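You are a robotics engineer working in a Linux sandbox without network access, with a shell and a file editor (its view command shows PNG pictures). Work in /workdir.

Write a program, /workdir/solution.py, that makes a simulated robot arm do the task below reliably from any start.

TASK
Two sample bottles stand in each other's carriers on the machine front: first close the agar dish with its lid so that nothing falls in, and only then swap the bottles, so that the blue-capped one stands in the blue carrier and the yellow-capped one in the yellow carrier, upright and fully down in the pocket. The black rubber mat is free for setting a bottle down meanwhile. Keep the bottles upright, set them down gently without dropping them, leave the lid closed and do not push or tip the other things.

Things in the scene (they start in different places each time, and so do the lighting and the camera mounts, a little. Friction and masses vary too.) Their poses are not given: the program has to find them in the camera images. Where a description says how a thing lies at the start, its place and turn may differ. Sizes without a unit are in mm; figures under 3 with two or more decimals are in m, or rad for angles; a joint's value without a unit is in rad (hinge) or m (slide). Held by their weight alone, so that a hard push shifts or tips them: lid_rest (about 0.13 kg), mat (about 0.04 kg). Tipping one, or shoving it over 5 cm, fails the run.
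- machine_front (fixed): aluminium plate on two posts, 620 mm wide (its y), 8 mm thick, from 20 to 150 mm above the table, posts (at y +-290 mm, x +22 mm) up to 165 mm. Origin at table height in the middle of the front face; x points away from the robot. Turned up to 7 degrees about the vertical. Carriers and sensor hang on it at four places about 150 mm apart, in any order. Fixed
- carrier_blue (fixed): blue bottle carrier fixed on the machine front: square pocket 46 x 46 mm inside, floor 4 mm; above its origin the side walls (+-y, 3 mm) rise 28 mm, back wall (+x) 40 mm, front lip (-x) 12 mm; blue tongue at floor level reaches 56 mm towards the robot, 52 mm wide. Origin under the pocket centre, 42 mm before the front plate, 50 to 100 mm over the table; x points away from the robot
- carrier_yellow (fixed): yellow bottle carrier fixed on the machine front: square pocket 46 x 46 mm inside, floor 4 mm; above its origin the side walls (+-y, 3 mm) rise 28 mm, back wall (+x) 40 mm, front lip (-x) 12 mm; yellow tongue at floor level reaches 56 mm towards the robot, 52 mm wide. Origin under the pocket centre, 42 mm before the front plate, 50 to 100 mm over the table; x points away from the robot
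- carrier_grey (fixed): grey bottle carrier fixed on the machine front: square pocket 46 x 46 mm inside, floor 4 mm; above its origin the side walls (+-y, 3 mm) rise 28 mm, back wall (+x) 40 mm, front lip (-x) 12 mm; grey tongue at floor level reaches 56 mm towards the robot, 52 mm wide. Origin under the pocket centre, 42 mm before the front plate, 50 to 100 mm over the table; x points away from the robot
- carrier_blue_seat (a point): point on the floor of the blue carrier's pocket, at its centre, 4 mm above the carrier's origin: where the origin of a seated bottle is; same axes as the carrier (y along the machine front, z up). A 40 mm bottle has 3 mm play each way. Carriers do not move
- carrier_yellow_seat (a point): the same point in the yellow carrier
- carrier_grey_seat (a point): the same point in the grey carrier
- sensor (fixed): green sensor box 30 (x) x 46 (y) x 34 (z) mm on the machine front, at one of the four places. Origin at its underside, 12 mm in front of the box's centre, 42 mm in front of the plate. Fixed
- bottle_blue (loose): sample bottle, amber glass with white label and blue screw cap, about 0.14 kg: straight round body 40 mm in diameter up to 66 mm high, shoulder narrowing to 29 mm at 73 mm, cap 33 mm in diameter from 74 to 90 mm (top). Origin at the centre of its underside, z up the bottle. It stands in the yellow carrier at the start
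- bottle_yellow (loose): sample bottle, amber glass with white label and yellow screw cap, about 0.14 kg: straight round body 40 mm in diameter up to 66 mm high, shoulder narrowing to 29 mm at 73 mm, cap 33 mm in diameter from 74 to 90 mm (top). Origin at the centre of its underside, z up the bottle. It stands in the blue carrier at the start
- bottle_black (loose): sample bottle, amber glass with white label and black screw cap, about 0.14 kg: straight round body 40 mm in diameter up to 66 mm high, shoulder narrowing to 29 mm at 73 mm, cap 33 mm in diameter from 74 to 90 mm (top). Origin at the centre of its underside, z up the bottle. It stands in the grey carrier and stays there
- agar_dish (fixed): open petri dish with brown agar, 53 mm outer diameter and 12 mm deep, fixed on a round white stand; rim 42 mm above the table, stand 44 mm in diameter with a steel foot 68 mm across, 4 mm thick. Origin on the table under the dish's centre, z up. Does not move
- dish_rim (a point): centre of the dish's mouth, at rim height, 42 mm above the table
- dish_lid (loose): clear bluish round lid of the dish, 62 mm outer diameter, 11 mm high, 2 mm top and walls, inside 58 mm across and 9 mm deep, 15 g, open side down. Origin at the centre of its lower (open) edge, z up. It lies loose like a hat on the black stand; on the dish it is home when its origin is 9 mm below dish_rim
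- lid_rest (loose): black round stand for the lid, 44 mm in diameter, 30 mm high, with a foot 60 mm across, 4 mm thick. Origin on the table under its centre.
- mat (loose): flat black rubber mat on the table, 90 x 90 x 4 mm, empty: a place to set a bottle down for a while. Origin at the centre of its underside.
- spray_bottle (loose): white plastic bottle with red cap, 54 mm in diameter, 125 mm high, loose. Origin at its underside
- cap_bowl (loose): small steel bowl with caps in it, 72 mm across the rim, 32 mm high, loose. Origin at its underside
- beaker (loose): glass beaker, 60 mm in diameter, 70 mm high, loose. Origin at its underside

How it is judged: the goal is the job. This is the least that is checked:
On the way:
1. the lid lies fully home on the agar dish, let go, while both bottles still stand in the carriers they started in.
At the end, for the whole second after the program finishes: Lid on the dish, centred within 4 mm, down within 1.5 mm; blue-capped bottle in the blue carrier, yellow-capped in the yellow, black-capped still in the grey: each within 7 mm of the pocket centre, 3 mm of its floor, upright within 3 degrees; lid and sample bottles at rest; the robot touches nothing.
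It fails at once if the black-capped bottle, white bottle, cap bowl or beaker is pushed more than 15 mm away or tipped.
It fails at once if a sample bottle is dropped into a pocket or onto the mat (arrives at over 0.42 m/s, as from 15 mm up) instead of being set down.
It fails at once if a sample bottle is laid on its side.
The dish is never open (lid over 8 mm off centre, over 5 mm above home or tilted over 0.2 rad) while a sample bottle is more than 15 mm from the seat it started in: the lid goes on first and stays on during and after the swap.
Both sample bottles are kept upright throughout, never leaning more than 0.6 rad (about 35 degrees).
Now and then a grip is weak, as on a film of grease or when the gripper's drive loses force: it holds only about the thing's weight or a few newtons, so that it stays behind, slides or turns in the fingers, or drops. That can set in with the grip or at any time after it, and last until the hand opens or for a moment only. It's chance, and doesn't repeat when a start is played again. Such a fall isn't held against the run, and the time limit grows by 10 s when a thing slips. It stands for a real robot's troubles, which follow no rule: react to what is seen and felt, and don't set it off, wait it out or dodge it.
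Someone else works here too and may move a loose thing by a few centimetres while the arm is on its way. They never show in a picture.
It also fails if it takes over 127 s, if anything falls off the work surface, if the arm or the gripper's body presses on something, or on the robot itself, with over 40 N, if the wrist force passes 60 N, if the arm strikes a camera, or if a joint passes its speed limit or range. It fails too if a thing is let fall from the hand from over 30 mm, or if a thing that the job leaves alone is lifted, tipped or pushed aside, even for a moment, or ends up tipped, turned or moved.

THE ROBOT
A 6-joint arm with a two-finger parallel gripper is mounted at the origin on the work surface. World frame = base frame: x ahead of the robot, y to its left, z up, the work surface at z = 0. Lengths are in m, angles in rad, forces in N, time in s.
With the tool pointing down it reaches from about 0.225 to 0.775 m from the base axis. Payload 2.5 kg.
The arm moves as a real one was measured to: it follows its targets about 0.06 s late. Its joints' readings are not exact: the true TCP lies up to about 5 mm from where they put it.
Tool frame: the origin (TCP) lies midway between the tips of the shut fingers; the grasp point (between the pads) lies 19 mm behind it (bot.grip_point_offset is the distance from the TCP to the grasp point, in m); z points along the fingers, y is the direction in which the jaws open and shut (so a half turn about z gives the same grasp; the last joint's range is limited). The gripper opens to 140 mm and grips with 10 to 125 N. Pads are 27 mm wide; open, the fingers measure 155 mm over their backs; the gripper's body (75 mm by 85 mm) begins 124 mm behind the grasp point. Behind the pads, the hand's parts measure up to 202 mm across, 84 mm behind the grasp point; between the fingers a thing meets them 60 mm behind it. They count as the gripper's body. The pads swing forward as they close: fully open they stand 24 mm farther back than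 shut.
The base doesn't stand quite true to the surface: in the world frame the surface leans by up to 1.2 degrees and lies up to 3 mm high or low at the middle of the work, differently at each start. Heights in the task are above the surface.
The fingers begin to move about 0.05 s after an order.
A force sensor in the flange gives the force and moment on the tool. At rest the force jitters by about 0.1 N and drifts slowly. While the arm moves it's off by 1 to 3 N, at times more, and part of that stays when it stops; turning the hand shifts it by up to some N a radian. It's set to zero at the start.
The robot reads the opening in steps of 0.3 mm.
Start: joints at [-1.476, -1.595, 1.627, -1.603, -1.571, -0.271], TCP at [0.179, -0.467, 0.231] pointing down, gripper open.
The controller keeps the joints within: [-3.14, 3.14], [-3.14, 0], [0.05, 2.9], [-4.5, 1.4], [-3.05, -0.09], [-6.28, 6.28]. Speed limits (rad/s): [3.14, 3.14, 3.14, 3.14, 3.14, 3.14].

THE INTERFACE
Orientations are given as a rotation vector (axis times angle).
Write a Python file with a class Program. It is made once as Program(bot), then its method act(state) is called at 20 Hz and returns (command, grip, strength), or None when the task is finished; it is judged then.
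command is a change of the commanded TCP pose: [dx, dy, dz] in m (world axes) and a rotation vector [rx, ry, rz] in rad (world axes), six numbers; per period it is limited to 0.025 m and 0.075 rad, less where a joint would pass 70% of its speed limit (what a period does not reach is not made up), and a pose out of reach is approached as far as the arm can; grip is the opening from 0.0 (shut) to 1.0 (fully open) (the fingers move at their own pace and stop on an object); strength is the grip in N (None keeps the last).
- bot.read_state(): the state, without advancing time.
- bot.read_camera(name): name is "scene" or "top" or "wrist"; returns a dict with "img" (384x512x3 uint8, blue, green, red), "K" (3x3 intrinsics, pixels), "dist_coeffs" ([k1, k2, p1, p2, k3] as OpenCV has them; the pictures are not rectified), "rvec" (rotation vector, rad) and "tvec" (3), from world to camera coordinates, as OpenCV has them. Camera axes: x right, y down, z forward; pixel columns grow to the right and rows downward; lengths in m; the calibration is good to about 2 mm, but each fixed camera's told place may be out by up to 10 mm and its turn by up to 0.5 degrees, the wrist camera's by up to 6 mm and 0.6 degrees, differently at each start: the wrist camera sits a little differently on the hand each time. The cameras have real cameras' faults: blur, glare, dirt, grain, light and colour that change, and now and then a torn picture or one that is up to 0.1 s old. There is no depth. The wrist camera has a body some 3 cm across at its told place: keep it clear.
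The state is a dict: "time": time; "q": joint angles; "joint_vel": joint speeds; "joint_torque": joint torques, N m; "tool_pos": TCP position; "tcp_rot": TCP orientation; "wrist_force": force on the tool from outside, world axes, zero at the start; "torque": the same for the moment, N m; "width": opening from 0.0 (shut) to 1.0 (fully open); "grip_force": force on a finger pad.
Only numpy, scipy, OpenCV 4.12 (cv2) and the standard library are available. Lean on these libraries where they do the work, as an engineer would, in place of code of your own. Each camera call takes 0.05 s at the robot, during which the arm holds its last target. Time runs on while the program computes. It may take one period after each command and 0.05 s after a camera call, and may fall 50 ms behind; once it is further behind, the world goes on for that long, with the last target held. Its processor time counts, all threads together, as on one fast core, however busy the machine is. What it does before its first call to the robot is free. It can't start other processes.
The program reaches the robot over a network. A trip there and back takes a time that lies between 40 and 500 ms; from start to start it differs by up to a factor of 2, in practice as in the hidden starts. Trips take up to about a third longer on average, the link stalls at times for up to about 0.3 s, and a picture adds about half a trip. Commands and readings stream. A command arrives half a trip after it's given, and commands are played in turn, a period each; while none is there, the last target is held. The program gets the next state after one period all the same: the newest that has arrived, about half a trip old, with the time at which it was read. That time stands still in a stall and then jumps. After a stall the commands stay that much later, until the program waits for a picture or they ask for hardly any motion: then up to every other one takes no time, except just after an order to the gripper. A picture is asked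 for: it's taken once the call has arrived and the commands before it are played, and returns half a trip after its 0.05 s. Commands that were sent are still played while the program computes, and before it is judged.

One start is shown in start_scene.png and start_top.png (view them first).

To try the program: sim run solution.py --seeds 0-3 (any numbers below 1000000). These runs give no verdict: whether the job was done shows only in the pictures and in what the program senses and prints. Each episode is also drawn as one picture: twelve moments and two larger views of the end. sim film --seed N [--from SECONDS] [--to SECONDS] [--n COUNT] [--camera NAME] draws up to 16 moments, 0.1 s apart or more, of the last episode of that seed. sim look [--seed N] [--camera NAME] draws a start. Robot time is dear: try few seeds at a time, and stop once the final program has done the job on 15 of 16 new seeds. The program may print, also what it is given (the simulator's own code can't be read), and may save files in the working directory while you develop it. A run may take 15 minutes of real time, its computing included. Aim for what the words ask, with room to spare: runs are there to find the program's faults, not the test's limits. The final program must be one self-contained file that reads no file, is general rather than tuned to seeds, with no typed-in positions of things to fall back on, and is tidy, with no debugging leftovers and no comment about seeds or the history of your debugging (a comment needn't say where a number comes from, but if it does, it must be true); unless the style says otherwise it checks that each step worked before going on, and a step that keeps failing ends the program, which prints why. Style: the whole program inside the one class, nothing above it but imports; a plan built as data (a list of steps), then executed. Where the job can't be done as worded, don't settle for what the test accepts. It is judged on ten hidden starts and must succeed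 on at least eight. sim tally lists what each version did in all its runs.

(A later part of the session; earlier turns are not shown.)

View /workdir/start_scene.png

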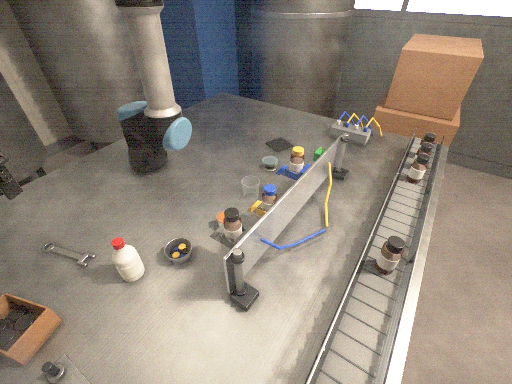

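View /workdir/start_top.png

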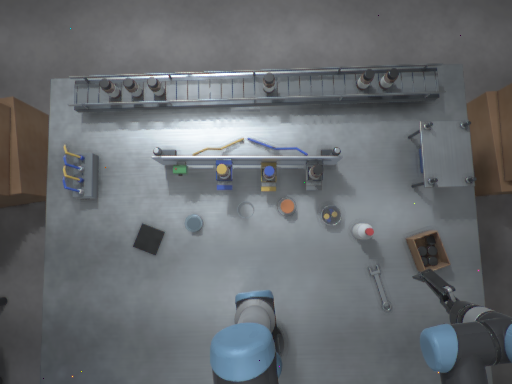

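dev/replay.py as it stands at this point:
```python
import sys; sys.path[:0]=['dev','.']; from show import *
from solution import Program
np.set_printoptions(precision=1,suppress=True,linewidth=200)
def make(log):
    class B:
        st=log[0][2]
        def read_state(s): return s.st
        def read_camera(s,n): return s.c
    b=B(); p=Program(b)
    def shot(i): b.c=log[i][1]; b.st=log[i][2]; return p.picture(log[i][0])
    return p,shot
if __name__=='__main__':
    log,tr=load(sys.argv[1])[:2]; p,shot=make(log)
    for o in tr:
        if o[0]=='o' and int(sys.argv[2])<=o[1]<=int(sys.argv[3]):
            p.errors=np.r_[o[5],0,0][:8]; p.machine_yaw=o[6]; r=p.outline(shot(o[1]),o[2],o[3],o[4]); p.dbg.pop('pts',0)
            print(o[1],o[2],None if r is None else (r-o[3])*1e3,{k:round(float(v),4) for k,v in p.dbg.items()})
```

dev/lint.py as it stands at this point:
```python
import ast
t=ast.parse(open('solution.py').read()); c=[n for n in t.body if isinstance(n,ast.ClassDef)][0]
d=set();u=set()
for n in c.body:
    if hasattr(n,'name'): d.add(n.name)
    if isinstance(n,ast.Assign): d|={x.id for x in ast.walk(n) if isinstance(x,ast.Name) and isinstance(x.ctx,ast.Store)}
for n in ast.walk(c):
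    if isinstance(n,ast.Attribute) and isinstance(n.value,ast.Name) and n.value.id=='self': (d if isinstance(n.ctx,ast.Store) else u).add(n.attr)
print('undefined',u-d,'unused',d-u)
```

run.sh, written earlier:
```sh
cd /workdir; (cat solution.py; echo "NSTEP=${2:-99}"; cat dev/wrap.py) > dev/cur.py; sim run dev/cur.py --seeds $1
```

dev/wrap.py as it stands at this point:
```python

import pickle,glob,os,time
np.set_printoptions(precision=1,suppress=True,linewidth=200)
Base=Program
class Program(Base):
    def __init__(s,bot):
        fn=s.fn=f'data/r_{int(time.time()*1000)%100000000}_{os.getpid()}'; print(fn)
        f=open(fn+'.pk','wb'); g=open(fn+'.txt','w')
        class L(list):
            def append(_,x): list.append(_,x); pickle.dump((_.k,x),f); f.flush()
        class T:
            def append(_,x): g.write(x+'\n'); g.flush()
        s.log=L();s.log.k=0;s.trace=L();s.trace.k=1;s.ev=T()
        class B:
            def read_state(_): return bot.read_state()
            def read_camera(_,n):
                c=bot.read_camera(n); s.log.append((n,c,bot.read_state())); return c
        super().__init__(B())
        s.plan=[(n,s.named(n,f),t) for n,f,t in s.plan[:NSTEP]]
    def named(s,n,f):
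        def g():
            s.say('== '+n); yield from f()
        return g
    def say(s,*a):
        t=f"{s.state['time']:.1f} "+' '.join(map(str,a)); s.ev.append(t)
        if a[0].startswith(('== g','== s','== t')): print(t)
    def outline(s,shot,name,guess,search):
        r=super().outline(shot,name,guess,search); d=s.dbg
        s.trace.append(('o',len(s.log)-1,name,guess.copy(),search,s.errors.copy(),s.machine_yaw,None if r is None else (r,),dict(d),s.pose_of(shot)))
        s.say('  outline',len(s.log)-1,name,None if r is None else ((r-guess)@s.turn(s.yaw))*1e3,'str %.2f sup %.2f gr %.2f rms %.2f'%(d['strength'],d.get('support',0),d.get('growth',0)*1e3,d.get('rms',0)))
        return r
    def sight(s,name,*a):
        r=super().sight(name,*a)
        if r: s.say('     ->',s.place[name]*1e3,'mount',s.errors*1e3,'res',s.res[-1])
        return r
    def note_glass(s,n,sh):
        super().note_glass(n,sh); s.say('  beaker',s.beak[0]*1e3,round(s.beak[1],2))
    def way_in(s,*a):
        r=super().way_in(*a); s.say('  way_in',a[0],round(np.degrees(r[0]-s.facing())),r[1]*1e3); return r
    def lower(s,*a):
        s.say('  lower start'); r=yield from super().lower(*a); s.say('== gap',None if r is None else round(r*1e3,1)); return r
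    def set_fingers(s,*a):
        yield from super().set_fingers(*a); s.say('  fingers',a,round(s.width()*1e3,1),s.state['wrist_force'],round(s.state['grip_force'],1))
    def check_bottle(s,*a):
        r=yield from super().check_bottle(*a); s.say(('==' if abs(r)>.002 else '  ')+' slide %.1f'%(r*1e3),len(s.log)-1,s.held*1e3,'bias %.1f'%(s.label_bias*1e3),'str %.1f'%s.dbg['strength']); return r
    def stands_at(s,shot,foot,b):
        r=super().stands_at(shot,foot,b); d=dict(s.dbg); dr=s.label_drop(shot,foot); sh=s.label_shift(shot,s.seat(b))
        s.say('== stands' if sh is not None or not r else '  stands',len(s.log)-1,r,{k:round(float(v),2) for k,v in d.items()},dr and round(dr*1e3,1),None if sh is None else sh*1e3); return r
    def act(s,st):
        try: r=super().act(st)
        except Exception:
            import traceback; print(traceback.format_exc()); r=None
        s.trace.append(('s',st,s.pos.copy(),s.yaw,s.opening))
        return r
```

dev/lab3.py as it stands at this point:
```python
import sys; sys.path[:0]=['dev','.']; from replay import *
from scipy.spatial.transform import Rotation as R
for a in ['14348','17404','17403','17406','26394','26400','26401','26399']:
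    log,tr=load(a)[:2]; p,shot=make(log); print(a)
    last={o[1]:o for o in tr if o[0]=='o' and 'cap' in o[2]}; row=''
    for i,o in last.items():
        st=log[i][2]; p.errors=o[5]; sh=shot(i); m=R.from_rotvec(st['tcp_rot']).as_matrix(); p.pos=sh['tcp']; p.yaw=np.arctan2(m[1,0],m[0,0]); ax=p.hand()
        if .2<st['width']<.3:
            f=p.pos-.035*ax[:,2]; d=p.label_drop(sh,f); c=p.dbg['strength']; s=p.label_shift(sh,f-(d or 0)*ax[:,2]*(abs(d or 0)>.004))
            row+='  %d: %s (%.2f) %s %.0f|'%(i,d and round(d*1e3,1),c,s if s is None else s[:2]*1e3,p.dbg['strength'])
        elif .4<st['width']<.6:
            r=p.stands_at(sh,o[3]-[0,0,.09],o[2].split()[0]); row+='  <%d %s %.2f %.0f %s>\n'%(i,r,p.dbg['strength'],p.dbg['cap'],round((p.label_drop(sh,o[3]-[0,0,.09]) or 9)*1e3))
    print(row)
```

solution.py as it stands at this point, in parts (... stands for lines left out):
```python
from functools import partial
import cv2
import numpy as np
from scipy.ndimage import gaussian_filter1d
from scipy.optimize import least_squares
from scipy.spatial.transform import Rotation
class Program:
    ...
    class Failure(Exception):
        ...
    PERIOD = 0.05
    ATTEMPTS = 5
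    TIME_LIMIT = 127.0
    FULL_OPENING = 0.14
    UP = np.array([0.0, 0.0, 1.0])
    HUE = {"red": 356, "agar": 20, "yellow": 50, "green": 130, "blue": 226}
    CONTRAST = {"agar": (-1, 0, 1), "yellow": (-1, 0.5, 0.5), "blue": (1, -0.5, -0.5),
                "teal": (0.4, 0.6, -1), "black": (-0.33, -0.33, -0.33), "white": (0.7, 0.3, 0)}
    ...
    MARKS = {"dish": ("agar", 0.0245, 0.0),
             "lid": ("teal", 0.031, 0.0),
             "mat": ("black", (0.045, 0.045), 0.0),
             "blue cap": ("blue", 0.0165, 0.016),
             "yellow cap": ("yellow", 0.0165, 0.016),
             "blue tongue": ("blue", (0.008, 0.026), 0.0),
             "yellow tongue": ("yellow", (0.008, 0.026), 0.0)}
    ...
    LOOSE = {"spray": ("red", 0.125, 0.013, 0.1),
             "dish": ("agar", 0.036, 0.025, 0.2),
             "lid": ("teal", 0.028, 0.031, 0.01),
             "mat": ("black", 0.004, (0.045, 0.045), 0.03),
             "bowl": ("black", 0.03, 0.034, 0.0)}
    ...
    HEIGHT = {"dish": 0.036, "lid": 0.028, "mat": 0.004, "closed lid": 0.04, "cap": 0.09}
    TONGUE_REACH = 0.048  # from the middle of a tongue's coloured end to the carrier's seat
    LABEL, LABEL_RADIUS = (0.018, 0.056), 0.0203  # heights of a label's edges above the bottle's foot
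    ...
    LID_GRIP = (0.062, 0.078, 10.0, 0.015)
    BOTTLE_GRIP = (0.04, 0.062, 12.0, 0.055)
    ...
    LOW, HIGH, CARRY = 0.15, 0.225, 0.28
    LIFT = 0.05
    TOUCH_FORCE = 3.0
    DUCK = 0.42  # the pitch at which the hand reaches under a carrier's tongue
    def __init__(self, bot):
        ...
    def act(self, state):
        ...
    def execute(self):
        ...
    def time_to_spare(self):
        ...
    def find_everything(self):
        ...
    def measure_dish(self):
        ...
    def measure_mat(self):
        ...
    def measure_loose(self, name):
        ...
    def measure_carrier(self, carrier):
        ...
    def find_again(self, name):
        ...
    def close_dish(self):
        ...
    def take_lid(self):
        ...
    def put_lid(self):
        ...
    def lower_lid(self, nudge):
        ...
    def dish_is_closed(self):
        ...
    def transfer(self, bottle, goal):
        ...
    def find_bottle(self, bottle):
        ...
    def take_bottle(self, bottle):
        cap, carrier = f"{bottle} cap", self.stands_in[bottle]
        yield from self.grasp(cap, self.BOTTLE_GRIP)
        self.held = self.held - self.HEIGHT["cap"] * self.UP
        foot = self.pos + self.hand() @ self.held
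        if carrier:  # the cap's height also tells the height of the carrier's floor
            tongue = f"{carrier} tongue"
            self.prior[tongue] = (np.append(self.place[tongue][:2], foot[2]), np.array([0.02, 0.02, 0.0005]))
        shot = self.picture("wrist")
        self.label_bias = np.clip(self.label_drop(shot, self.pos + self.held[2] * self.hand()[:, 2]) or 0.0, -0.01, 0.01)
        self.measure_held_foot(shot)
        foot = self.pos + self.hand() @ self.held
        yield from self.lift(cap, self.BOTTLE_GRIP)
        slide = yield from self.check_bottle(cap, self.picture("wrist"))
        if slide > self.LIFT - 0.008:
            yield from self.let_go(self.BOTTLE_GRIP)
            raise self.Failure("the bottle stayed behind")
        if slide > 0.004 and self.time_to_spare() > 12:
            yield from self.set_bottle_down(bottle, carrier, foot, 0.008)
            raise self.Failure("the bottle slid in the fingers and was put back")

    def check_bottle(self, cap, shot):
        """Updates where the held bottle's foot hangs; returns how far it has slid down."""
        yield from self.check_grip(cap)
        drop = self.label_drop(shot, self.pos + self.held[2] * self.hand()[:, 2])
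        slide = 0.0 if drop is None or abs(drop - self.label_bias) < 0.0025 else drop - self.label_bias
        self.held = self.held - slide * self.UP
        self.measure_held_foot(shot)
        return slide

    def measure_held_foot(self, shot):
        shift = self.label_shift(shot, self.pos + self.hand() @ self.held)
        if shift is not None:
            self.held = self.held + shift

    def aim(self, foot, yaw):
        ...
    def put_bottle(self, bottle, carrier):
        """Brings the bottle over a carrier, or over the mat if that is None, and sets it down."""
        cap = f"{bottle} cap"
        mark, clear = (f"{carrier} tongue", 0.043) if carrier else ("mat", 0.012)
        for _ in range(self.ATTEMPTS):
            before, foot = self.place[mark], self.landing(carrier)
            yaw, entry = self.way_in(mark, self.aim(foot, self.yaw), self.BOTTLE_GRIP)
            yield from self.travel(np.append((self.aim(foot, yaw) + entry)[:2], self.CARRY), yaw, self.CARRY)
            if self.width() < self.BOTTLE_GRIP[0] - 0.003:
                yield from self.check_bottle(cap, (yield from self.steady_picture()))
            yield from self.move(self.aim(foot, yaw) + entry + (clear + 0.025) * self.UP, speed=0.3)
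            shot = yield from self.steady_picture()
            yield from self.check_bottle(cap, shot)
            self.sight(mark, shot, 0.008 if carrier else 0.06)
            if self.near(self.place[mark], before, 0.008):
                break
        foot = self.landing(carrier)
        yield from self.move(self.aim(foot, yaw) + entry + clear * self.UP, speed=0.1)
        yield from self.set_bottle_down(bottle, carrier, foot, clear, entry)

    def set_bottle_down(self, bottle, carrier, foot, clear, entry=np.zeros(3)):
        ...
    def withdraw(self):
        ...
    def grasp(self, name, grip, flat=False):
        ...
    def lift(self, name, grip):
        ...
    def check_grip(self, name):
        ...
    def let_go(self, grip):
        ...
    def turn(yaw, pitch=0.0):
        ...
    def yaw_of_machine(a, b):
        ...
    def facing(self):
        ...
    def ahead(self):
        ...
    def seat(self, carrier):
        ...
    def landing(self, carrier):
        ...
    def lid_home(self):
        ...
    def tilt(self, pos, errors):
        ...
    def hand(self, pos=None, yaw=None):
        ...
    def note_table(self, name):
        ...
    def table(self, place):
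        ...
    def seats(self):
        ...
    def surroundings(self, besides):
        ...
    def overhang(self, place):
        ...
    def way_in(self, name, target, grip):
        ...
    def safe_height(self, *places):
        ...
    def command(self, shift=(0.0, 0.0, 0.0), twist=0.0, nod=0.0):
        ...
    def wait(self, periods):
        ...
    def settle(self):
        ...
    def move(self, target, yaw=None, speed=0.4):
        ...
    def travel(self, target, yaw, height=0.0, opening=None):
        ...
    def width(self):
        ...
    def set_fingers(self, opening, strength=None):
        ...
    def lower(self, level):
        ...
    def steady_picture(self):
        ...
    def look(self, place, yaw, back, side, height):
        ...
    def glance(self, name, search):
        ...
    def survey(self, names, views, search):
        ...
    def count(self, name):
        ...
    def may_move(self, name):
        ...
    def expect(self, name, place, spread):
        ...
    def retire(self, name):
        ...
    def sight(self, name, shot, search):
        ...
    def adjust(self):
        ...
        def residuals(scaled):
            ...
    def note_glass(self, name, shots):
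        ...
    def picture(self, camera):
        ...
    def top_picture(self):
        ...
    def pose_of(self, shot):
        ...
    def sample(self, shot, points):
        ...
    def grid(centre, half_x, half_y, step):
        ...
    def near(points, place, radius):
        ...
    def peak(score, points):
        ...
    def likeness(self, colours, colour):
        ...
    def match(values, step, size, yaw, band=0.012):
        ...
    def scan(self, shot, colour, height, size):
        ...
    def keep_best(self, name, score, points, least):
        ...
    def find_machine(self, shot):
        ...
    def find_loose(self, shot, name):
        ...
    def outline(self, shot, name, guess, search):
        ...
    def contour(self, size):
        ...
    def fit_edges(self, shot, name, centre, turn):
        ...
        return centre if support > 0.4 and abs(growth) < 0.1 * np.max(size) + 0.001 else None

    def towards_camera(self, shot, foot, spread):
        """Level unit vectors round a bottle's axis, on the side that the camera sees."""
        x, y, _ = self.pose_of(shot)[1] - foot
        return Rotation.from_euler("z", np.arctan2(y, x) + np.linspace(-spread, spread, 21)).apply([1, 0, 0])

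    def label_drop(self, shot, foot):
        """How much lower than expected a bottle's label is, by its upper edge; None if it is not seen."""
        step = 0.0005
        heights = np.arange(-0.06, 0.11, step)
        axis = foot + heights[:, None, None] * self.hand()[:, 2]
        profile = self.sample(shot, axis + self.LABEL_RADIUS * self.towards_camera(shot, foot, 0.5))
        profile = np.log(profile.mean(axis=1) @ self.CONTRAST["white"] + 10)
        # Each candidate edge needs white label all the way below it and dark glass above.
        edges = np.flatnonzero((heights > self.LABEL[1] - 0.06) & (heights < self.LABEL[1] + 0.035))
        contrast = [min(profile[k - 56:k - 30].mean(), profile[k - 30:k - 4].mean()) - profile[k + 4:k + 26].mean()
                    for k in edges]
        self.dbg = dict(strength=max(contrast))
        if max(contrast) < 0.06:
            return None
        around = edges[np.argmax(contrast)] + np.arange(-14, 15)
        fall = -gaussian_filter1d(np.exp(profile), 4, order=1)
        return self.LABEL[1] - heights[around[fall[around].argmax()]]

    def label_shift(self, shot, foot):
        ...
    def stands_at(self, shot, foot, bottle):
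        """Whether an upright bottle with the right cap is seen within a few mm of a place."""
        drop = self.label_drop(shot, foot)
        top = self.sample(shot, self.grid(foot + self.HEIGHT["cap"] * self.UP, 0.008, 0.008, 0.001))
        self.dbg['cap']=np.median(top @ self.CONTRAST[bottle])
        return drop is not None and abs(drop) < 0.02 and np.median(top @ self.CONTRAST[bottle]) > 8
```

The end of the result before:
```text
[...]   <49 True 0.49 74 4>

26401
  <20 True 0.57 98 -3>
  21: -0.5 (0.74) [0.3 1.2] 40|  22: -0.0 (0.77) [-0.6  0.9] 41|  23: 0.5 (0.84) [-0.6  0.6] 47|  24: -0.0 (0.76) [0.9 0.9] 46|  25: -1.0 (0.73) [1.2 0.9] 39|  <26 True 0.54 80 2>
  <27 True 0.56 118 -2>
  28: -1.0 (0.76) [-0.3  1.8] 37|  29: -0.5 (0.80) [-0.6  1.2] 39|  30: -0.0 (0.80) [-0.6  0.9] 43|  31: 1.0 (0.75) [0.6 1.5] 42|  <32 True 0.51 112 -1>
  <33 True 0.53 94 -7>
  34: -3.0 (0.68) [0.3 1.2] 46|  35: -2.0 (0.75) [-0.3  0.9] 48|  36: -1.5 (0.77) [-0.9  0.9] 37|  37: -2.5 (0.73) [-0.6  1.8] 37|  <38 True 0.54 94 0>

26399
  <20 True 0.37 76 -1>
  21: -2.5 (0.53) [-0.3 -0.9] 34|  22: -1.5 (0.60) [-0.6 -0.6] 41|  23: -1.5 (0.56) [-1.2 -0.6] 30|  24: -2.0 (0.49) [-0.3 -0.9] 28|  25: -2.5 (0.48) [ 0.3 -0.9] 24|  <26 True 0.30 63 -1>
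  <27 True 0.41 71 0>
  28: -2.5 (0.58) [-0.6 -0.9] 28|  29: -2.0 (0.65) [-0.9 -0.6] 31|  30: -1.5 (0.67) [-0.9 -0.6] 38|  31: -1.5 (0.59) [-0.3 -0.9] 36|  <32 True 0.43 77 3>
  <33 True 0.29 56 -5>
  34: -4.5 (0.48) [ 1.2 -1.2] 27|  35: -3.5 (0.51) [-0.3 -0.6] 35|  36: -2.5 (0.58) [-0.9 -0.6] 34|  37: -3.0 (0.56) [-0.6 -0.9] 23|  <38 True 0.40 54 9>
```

```bash
cd /workdir; cat > dev/lab4.py <<'E'
import sys; sys.path[:0]=['dev','.']; from replay import *
from scipy.spatial.transform import Rotation as R
ims=[]
for a,I in [('14348',[28,29,34,39,46]),('26400',[27,33]),('26394',[22])]:
    log,tr=load(a)[:2]; p,shot=make(log)
    for i in I:
        o=[o for o in tr if o[0]=='o' and o[1]==i][0]; st=log[i][2]; p.errors=o[5]; sh=shot(i); m=R.from_rotvec(st['tcp_rot']).as_matrix(); p.pos=sh['tcp']; p.yaw=np.arctan2(m[1,0],m[0,0]); ax=p.hand(); f=p.pos-.035*ax[:,2]
        h=np.arange(-.06,.11,.0005); pr=p.sample(sh,f+h[:,None,None]*ax[:,2]+.0203*p.towards_camera(sh,f,.5)).mean(1)
        im=np.full((270,680,3),255,'u1')
        for c in range(3): cv2.polylines(im,[np.c_[np.arange(len(h))*2,265-pr[:,c]].astype('i4')],False,[255*(k==c) for k in range(3)])
        for z in (0,18,56,74): cv2.line(im,(4*(60+z),0),(4*(60+z),270),(150,150,150))
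        cv2.putText(im,f'{a} {i}',(5,20),0,.6,(0,0,0)); ims.append(im)
mont(ims,2)
E
python3 dev/lab4.py
```

View /workdir/m.png

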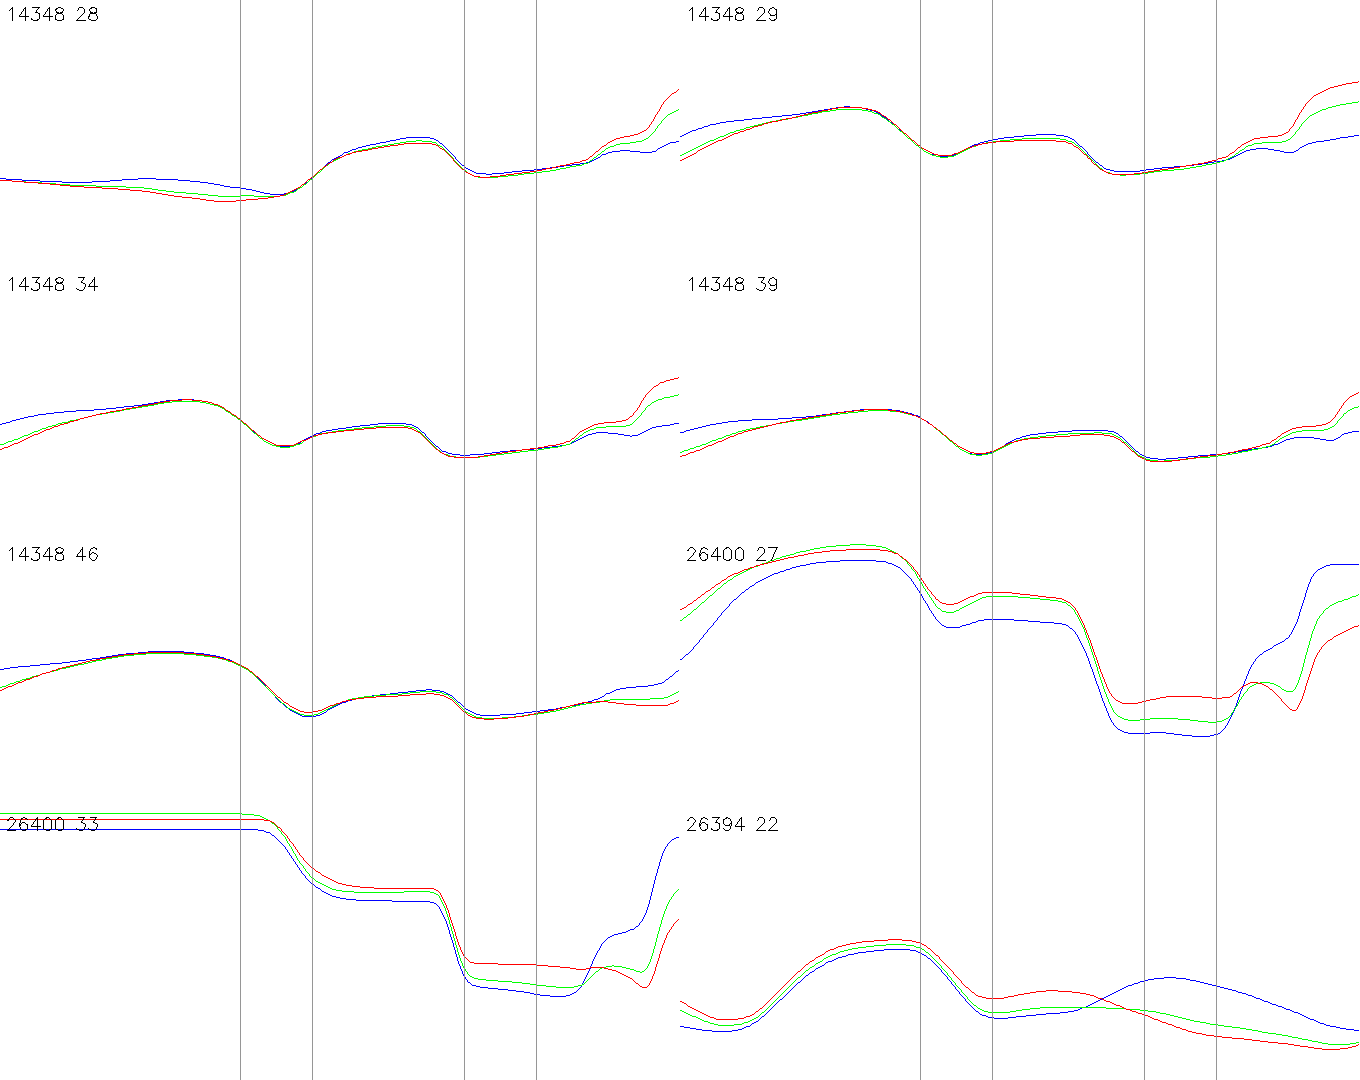

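```bash
cd /workdir; python3 - <<'E'
s=open('solution.py').read()
def rep(a,b,n=1):
    global s
    assert s.count(a)>=1,a
    s=s.replace(a,b)
rep('''    def label_drop(self, shot, foot):
        """How much lower than expected a bottle's label is, by its upper edge; None if it is not seen."""''','''    def label_drop(self, shot, foot, least, most):
        """How much lower than expected a bottle's label is, by its upper edge; None if it is not seen."""''')
rep("heights = np.arange(-0.06, 0.11, step)","heights = self.LABEL[1] + np.arange(-most - 0.03, -least + 0.015, step)")
rep("edges = np.flatnonzero((heights > self.LABEL[1] - 0.06) & (heights < self.LABEL[1] + 0.035))","edges = np.arange(60, len(heights) - 30)")
rep("self.label_drop(shot, foot)\n","self.label_drop(shot, foot, -0.025, 0.025)\n")
rep("self.label_bias = np.clip(self.label_drop(shot, self.pos + self.held[2] * self.hand()[:, 2]) or 0.0, -0.01, 0.01)","self.label_bias = self.label_drop(shot, foot, -0.01, 0.01) or 0.0")
rep('''        drop = self.label_drop(shot, self.pos + self.held[2] * self.hand()[:, 2])
''','''        # The fingers' width tells whether they hold the body or have slid up to the cap.
        hang = -self.held[2]
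        least, most = (0.008, 0.07) if self.holds_body() else (0.066, 0.094)
        drop = self.label_drop(shot, self.pos - hang * self.hand()[:, 2], least - hang, most - hang)
''')
rep("if self.width() < self.BOTTLE_GRIP[0] - 0.003:","if not self.holds_body():")
rep('''    def measure_held_foot(''','''    def holds_body(self):
        return self.width() > self.BOTTLE_GRIP[0] - 0.003

    def measure_held_foot(''')
rep('''        yield from self.check_grip(cap)
        # The''','''        self.state = self.bot.read_state()
        yield from self.check_grip(cap)
        # The''')
open('solution.py','w').write(s)
w=open('dev/wrap.py').read().replace("s.label_drop(shot,foot)","s.label_drop(shot,foot,-.025,.025)");open('dev/wrap.py','w').write(w)
w=open('dev/lab3.py').read().replace("p.label_drop(sh,f)","p.label_drop(sh,f,*((-.027,.035) if st['width']>.265 else (.031,.059)))").replace("o[3]-[0,0,.09]) or","o[3]-[0,0,.09],-.025,.025) or");open('dev/lab3.py','w').write(w)
E
python3 dev/lab3.py | grep -E "^ +(28|33|38|44|21):" | cut -c1-170; python3 dev/lint.py; bash dev/run.sh 100-103
```

```text
  21: 4.0 (0.17) [0.  0.9] 13|  22: 4.0 (0.47) [0.  1.2] 17|  24: 3.0 (0.26) [0.  0.9] 15|  25: 3.5 (0.26) [ 0.  -0.6] 12|  <26 True 0.16 48 4>
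  28: 3.0 (0.26) [-0.3  0. ] 17|  29: 14.0 (0.28) [-1.5  0.3] 12|  30: 14.0 (0.28) [-0.9  0.6] 16|  <31 True 0.27 56 6>
  33: 3.5 (0.26) [0.3 0.6] 21|  34: 8.5 (0.27) [-1.5  0.3] 12|  35: 8.5 (0.26) [-0.9  0.6] 16|  <36 True 0.28 63 6>
  38: 3.5 (0.28) [0.  0.3] 17|  39: 3.5 (0.26) [-0.6  0.3] 11|  40: 3.5 (0.52) [0.  0.3] 21|  41: 3.0 (0.31) [0.3 0.6] 19|  <42 True 0.28 71 9>
  44: -0.5 (0.28) [ 0.  -0.3] 13|  45: 0.5 (0.29) [-0.6 -0.3] 15|  46: 1.5 (0.19) [-0.9  0. ] 10|  47: 1.0 (0.20) [-0.6  0.6] 15|  <48 True 0.23 63 7>
  21: 7.0 (0.59) [0.6 0. ] 36|  22: 56.5 (0.50) [1.2 0.6] 36|  <24 True 0.50 77 -1>
  33: 2.0 (0.56) [0.6 0. ] 34|  34: 2.0 (0.64) [ 0.3 -0.3] 50|  35: 2.5 (0.63) [ 0.6 -0.3] 51|  36: 2.5 (0.57) [ 0.9 -0.3] 35|  <37 True 0.46 115 -2>
  21: 1.0 (0.77) [0.  0.9] 23|  22: 1.5 (0.79) [-0.9  0.3] 20|  24: 0.5 (0.56) [0.  1.2] 22|  25: -0.5 (0.54) [0.3 1.2] 19|  <26 True 0.37 66 3>
  28: 2.0 (0.60) [-0.9 -0.3] 14|  29: 2.0 (0.59) [-0.9  0. ] 21|  30: 2.0 (0.76) [-0.9  0. ] 26|  31: -1.0 (0.72) [-0.3  0.9] 24|  <32 True 0.55 68 -2>
  21: -0.5 (0.63) [ 0.6 -0.6] 30|  22: 0.5 (0.66) [ 0.6 -0.3] 36|  24: 1.5 (0.57) [1.2 0. ] 23|  25: 2.0 (0.53) [ 1.8 -0.3] 19|  <26 True 0.39 33 9>
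  28: 1.0 (0.66) [ 0.6 -0.3] 29|  29: 1.0 (0.70) [0.6 0. ] 37|  30: 2.0 (0.70) [ 0.6 -0.3] 37|  31: 2.5 (0.66) [ 1.2 -0.3] 32|  <32 True 0.50 73 -1>
  21: -2.0 (0.63) [ 0.3 -0.9] 30|  22: 47.5 (0.57) [0.9 0. ] 24|  <23 True 0.44 54 -1>
  21: 1.5 (0.74) [-0.3  0. ] 34|  22: 2.0 (0.75) [-1.2  0. ] 18|  23: 0.5 (0.63) [0. 0.] 46|  <24 True 0.55 80 11>
  38: 1.5 (0.72) [-0.3  0.3] 34|  39: 2.0 (0.78) [-0.6  0.6] 29|  40: 2.0 (0.77) [-0.9  0.3] 22|  41: 2.0 (0.74) [0.  0.6] 31|  <42 True 0.58 113 4>
  44: -1.5 (0.71) [0.9 0.9] 28|  45: -1.0 (0.74) [0.  0.9] 38|  46: -0.0 (0.78) [-0.6  0.6] 31|  47: -1.0 (0.74) [-0.3  0.6] 35|  <48 True 0.45 43 8>
  21: -0.5 (0.74) [0.3 1.2] 40|  22: -0.0 (0.77) [-0.6  0.9] 41|  23: 0.5 (0.84) [-0.6  0.6] 47|  24: -0.0 (0.76) [0.9 0.9] 46|  25: -1.0 (0.73) [1.2 0.9] 39|  <26 True 0
  28: -1.0 (0.76) [-0.3  1.8] 37|  29: -0.5 (0.80) [-0.6  1.2] 39|  30: -0.0 (0.80) [-0.6  0.9] 43|  31: 1.0 (0.75) [0.6 1.5] 42|  <32 True 0.51 112 -1>
  21: -2.5 (0.53) [-0.3 -0.9] 34|  22: -1.5 (0.60) [-0.6 -0.6] 41|  23: -1.5 (0.56) [-1.2 -0.6] 30|  24: -2.0 (0.49) [-0.3 -0.9] 28|  25: -2.5 (0.48) [ 0.3 -0.9] 24|  <26
  28: -2.5 (0.58) [-0.6 -0.9] 28|  29: -2.0 (0.65) [-0.9 -0.6] 31|  30: -1.5 (0.67) [-0.9 -0.6] 38|  31: -1.5 (0.59) [-0.3 -0.9] 36|  <32 True 0.43 77 3>
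undefined set() unused {'act', 'res', 'beak', '__init__'}
seed 100: ran (98.63 s, 0.68 s of it while the program computed)
  peaks (forces smoothed over 0.04 s; joint_speed as a share of its limit): {'wrist_N': 31.85, 'joint_speed': 0.49}
  printed:
    data/r_20366087_5156
    35.2 == gap 3.5
    55.9 == slide -2.5 24 [  0.9   0.3 -32.5] bias 1.5 str 30.5
    59.0 == gap -2.1
    73.6 == gap 6.2
    The bottle stopped 6 mm short; trying again.
    75.6 == gap 5.9
    76.2 == slide 3.5 32 [  0.6   0.  -38.5] bias 1.0 str 40.1
    77.5 == stands 33 True {'strength': 0.49, 'cap': 119.73} -0.5 [-2.4  0.   0. ]
    94.1 == gap -3.6
    96.1 == stands 39 True {'strength': 0.44, 'cap': 111.2} -4.0 [ 1.2 -0.3  0. ]
    Done: the dish is closed and the bottles are swapped.
seed 101: ran (87.66 s, 0.53 s of it while the program computed)
  peaks (forces smoothed over 0.04 s; joint_speed as a share of its limit): {'wrist_N': 24.66, 'joint_speed': 0.52}
  printed:
    data/r_20365955_5155
    31.8 == gap 4.1
    49.5 == slide -2.5 24 [  0.    0.9 -32.5] bias -0.5 str 25.9
    51.7 == gap 1.7
    66.5 == gap 2.1
    68.4 == stands 32 True {'strength': 0.57, 'cap': 90.84} 2.0 [-1.2  0.9  0. ]
    83.5 == gap 1.1
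    85.4 == stands 38 True {'strength': 0.56, 'cap': 80.33} 1.0 [-0.3  0.6  0. ]
    Done: the dish is closed and the bottles are swapped.
seed 102: ran (89.19 s, 0.45 s of it while the program computed)
  peaks (forces smoothed over 0.04 s; joint_speed as a share of its limit): {'wrist_N': 24.72, 'joint_speed': 0.43}
  printed:
    data/r_20365962_5154
    32.0 == gap 0.8
    53.9 == gap -3.2
    68.0 == gap 4.5
    69.9 == stands 32 True {'strength': 0.23, 'cap': 51.25} -0.5 [-1.2 -1.2  0. ]
    84.8 == gap -4.1
    86.8 == stands 38 True {'strength': 0.24, 'cap': 33.34} -1.5 [ 0.3 -1.2  0. ]
    Done: the dish is closed and the bottles are swapped.
seed 103: ran (92.88 s, 0.36 s of it while the program computed)
  peaks (forces smoothed over 0.04 s; joint_speed as a share of its limit): {'wrist_N': 31.57, 'joint_speed': 0.43}
  printed:
    data/r_20365990_5158
    34.1 == gap 1.6
    46.1 == slide 4.0 22 [  0.  -0. -39.] bias 3.5 str 30.2
    50.7 == slide -3.5 24 [  1.2  -0.3 -35.5] bias 3.5 str 59.4
    53.1 == gap 2.2
    66.5 == slide 10.0 30 [ -0.9  -0.  -45. ] bias -0.0 str 27.5
    71.2 == gap -1.8
    73.3 == stands 32 True {'strength': 0.54, 'cap': 83.07} -3.5 [0.3 0.  0. ]
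    88.0 == gap 2.1
    90.2 == stands 38 True {'strength': 0.52, 'cap': 96.52} -4.5 [0.  0.3 0. ]
    Done: the dish is closed and the bottles are swapped.
seed 100 drawn, picture: /workdir/pics/film_20_100.png
seed 101 drawn, picture: /workdir/pics/film_20_101.png
seed 102 drawn, picture: /workdir/pics/film_20_102.png
seed 103 drawn, picture: /workdir/pics/film_20_103.png
4 run
```

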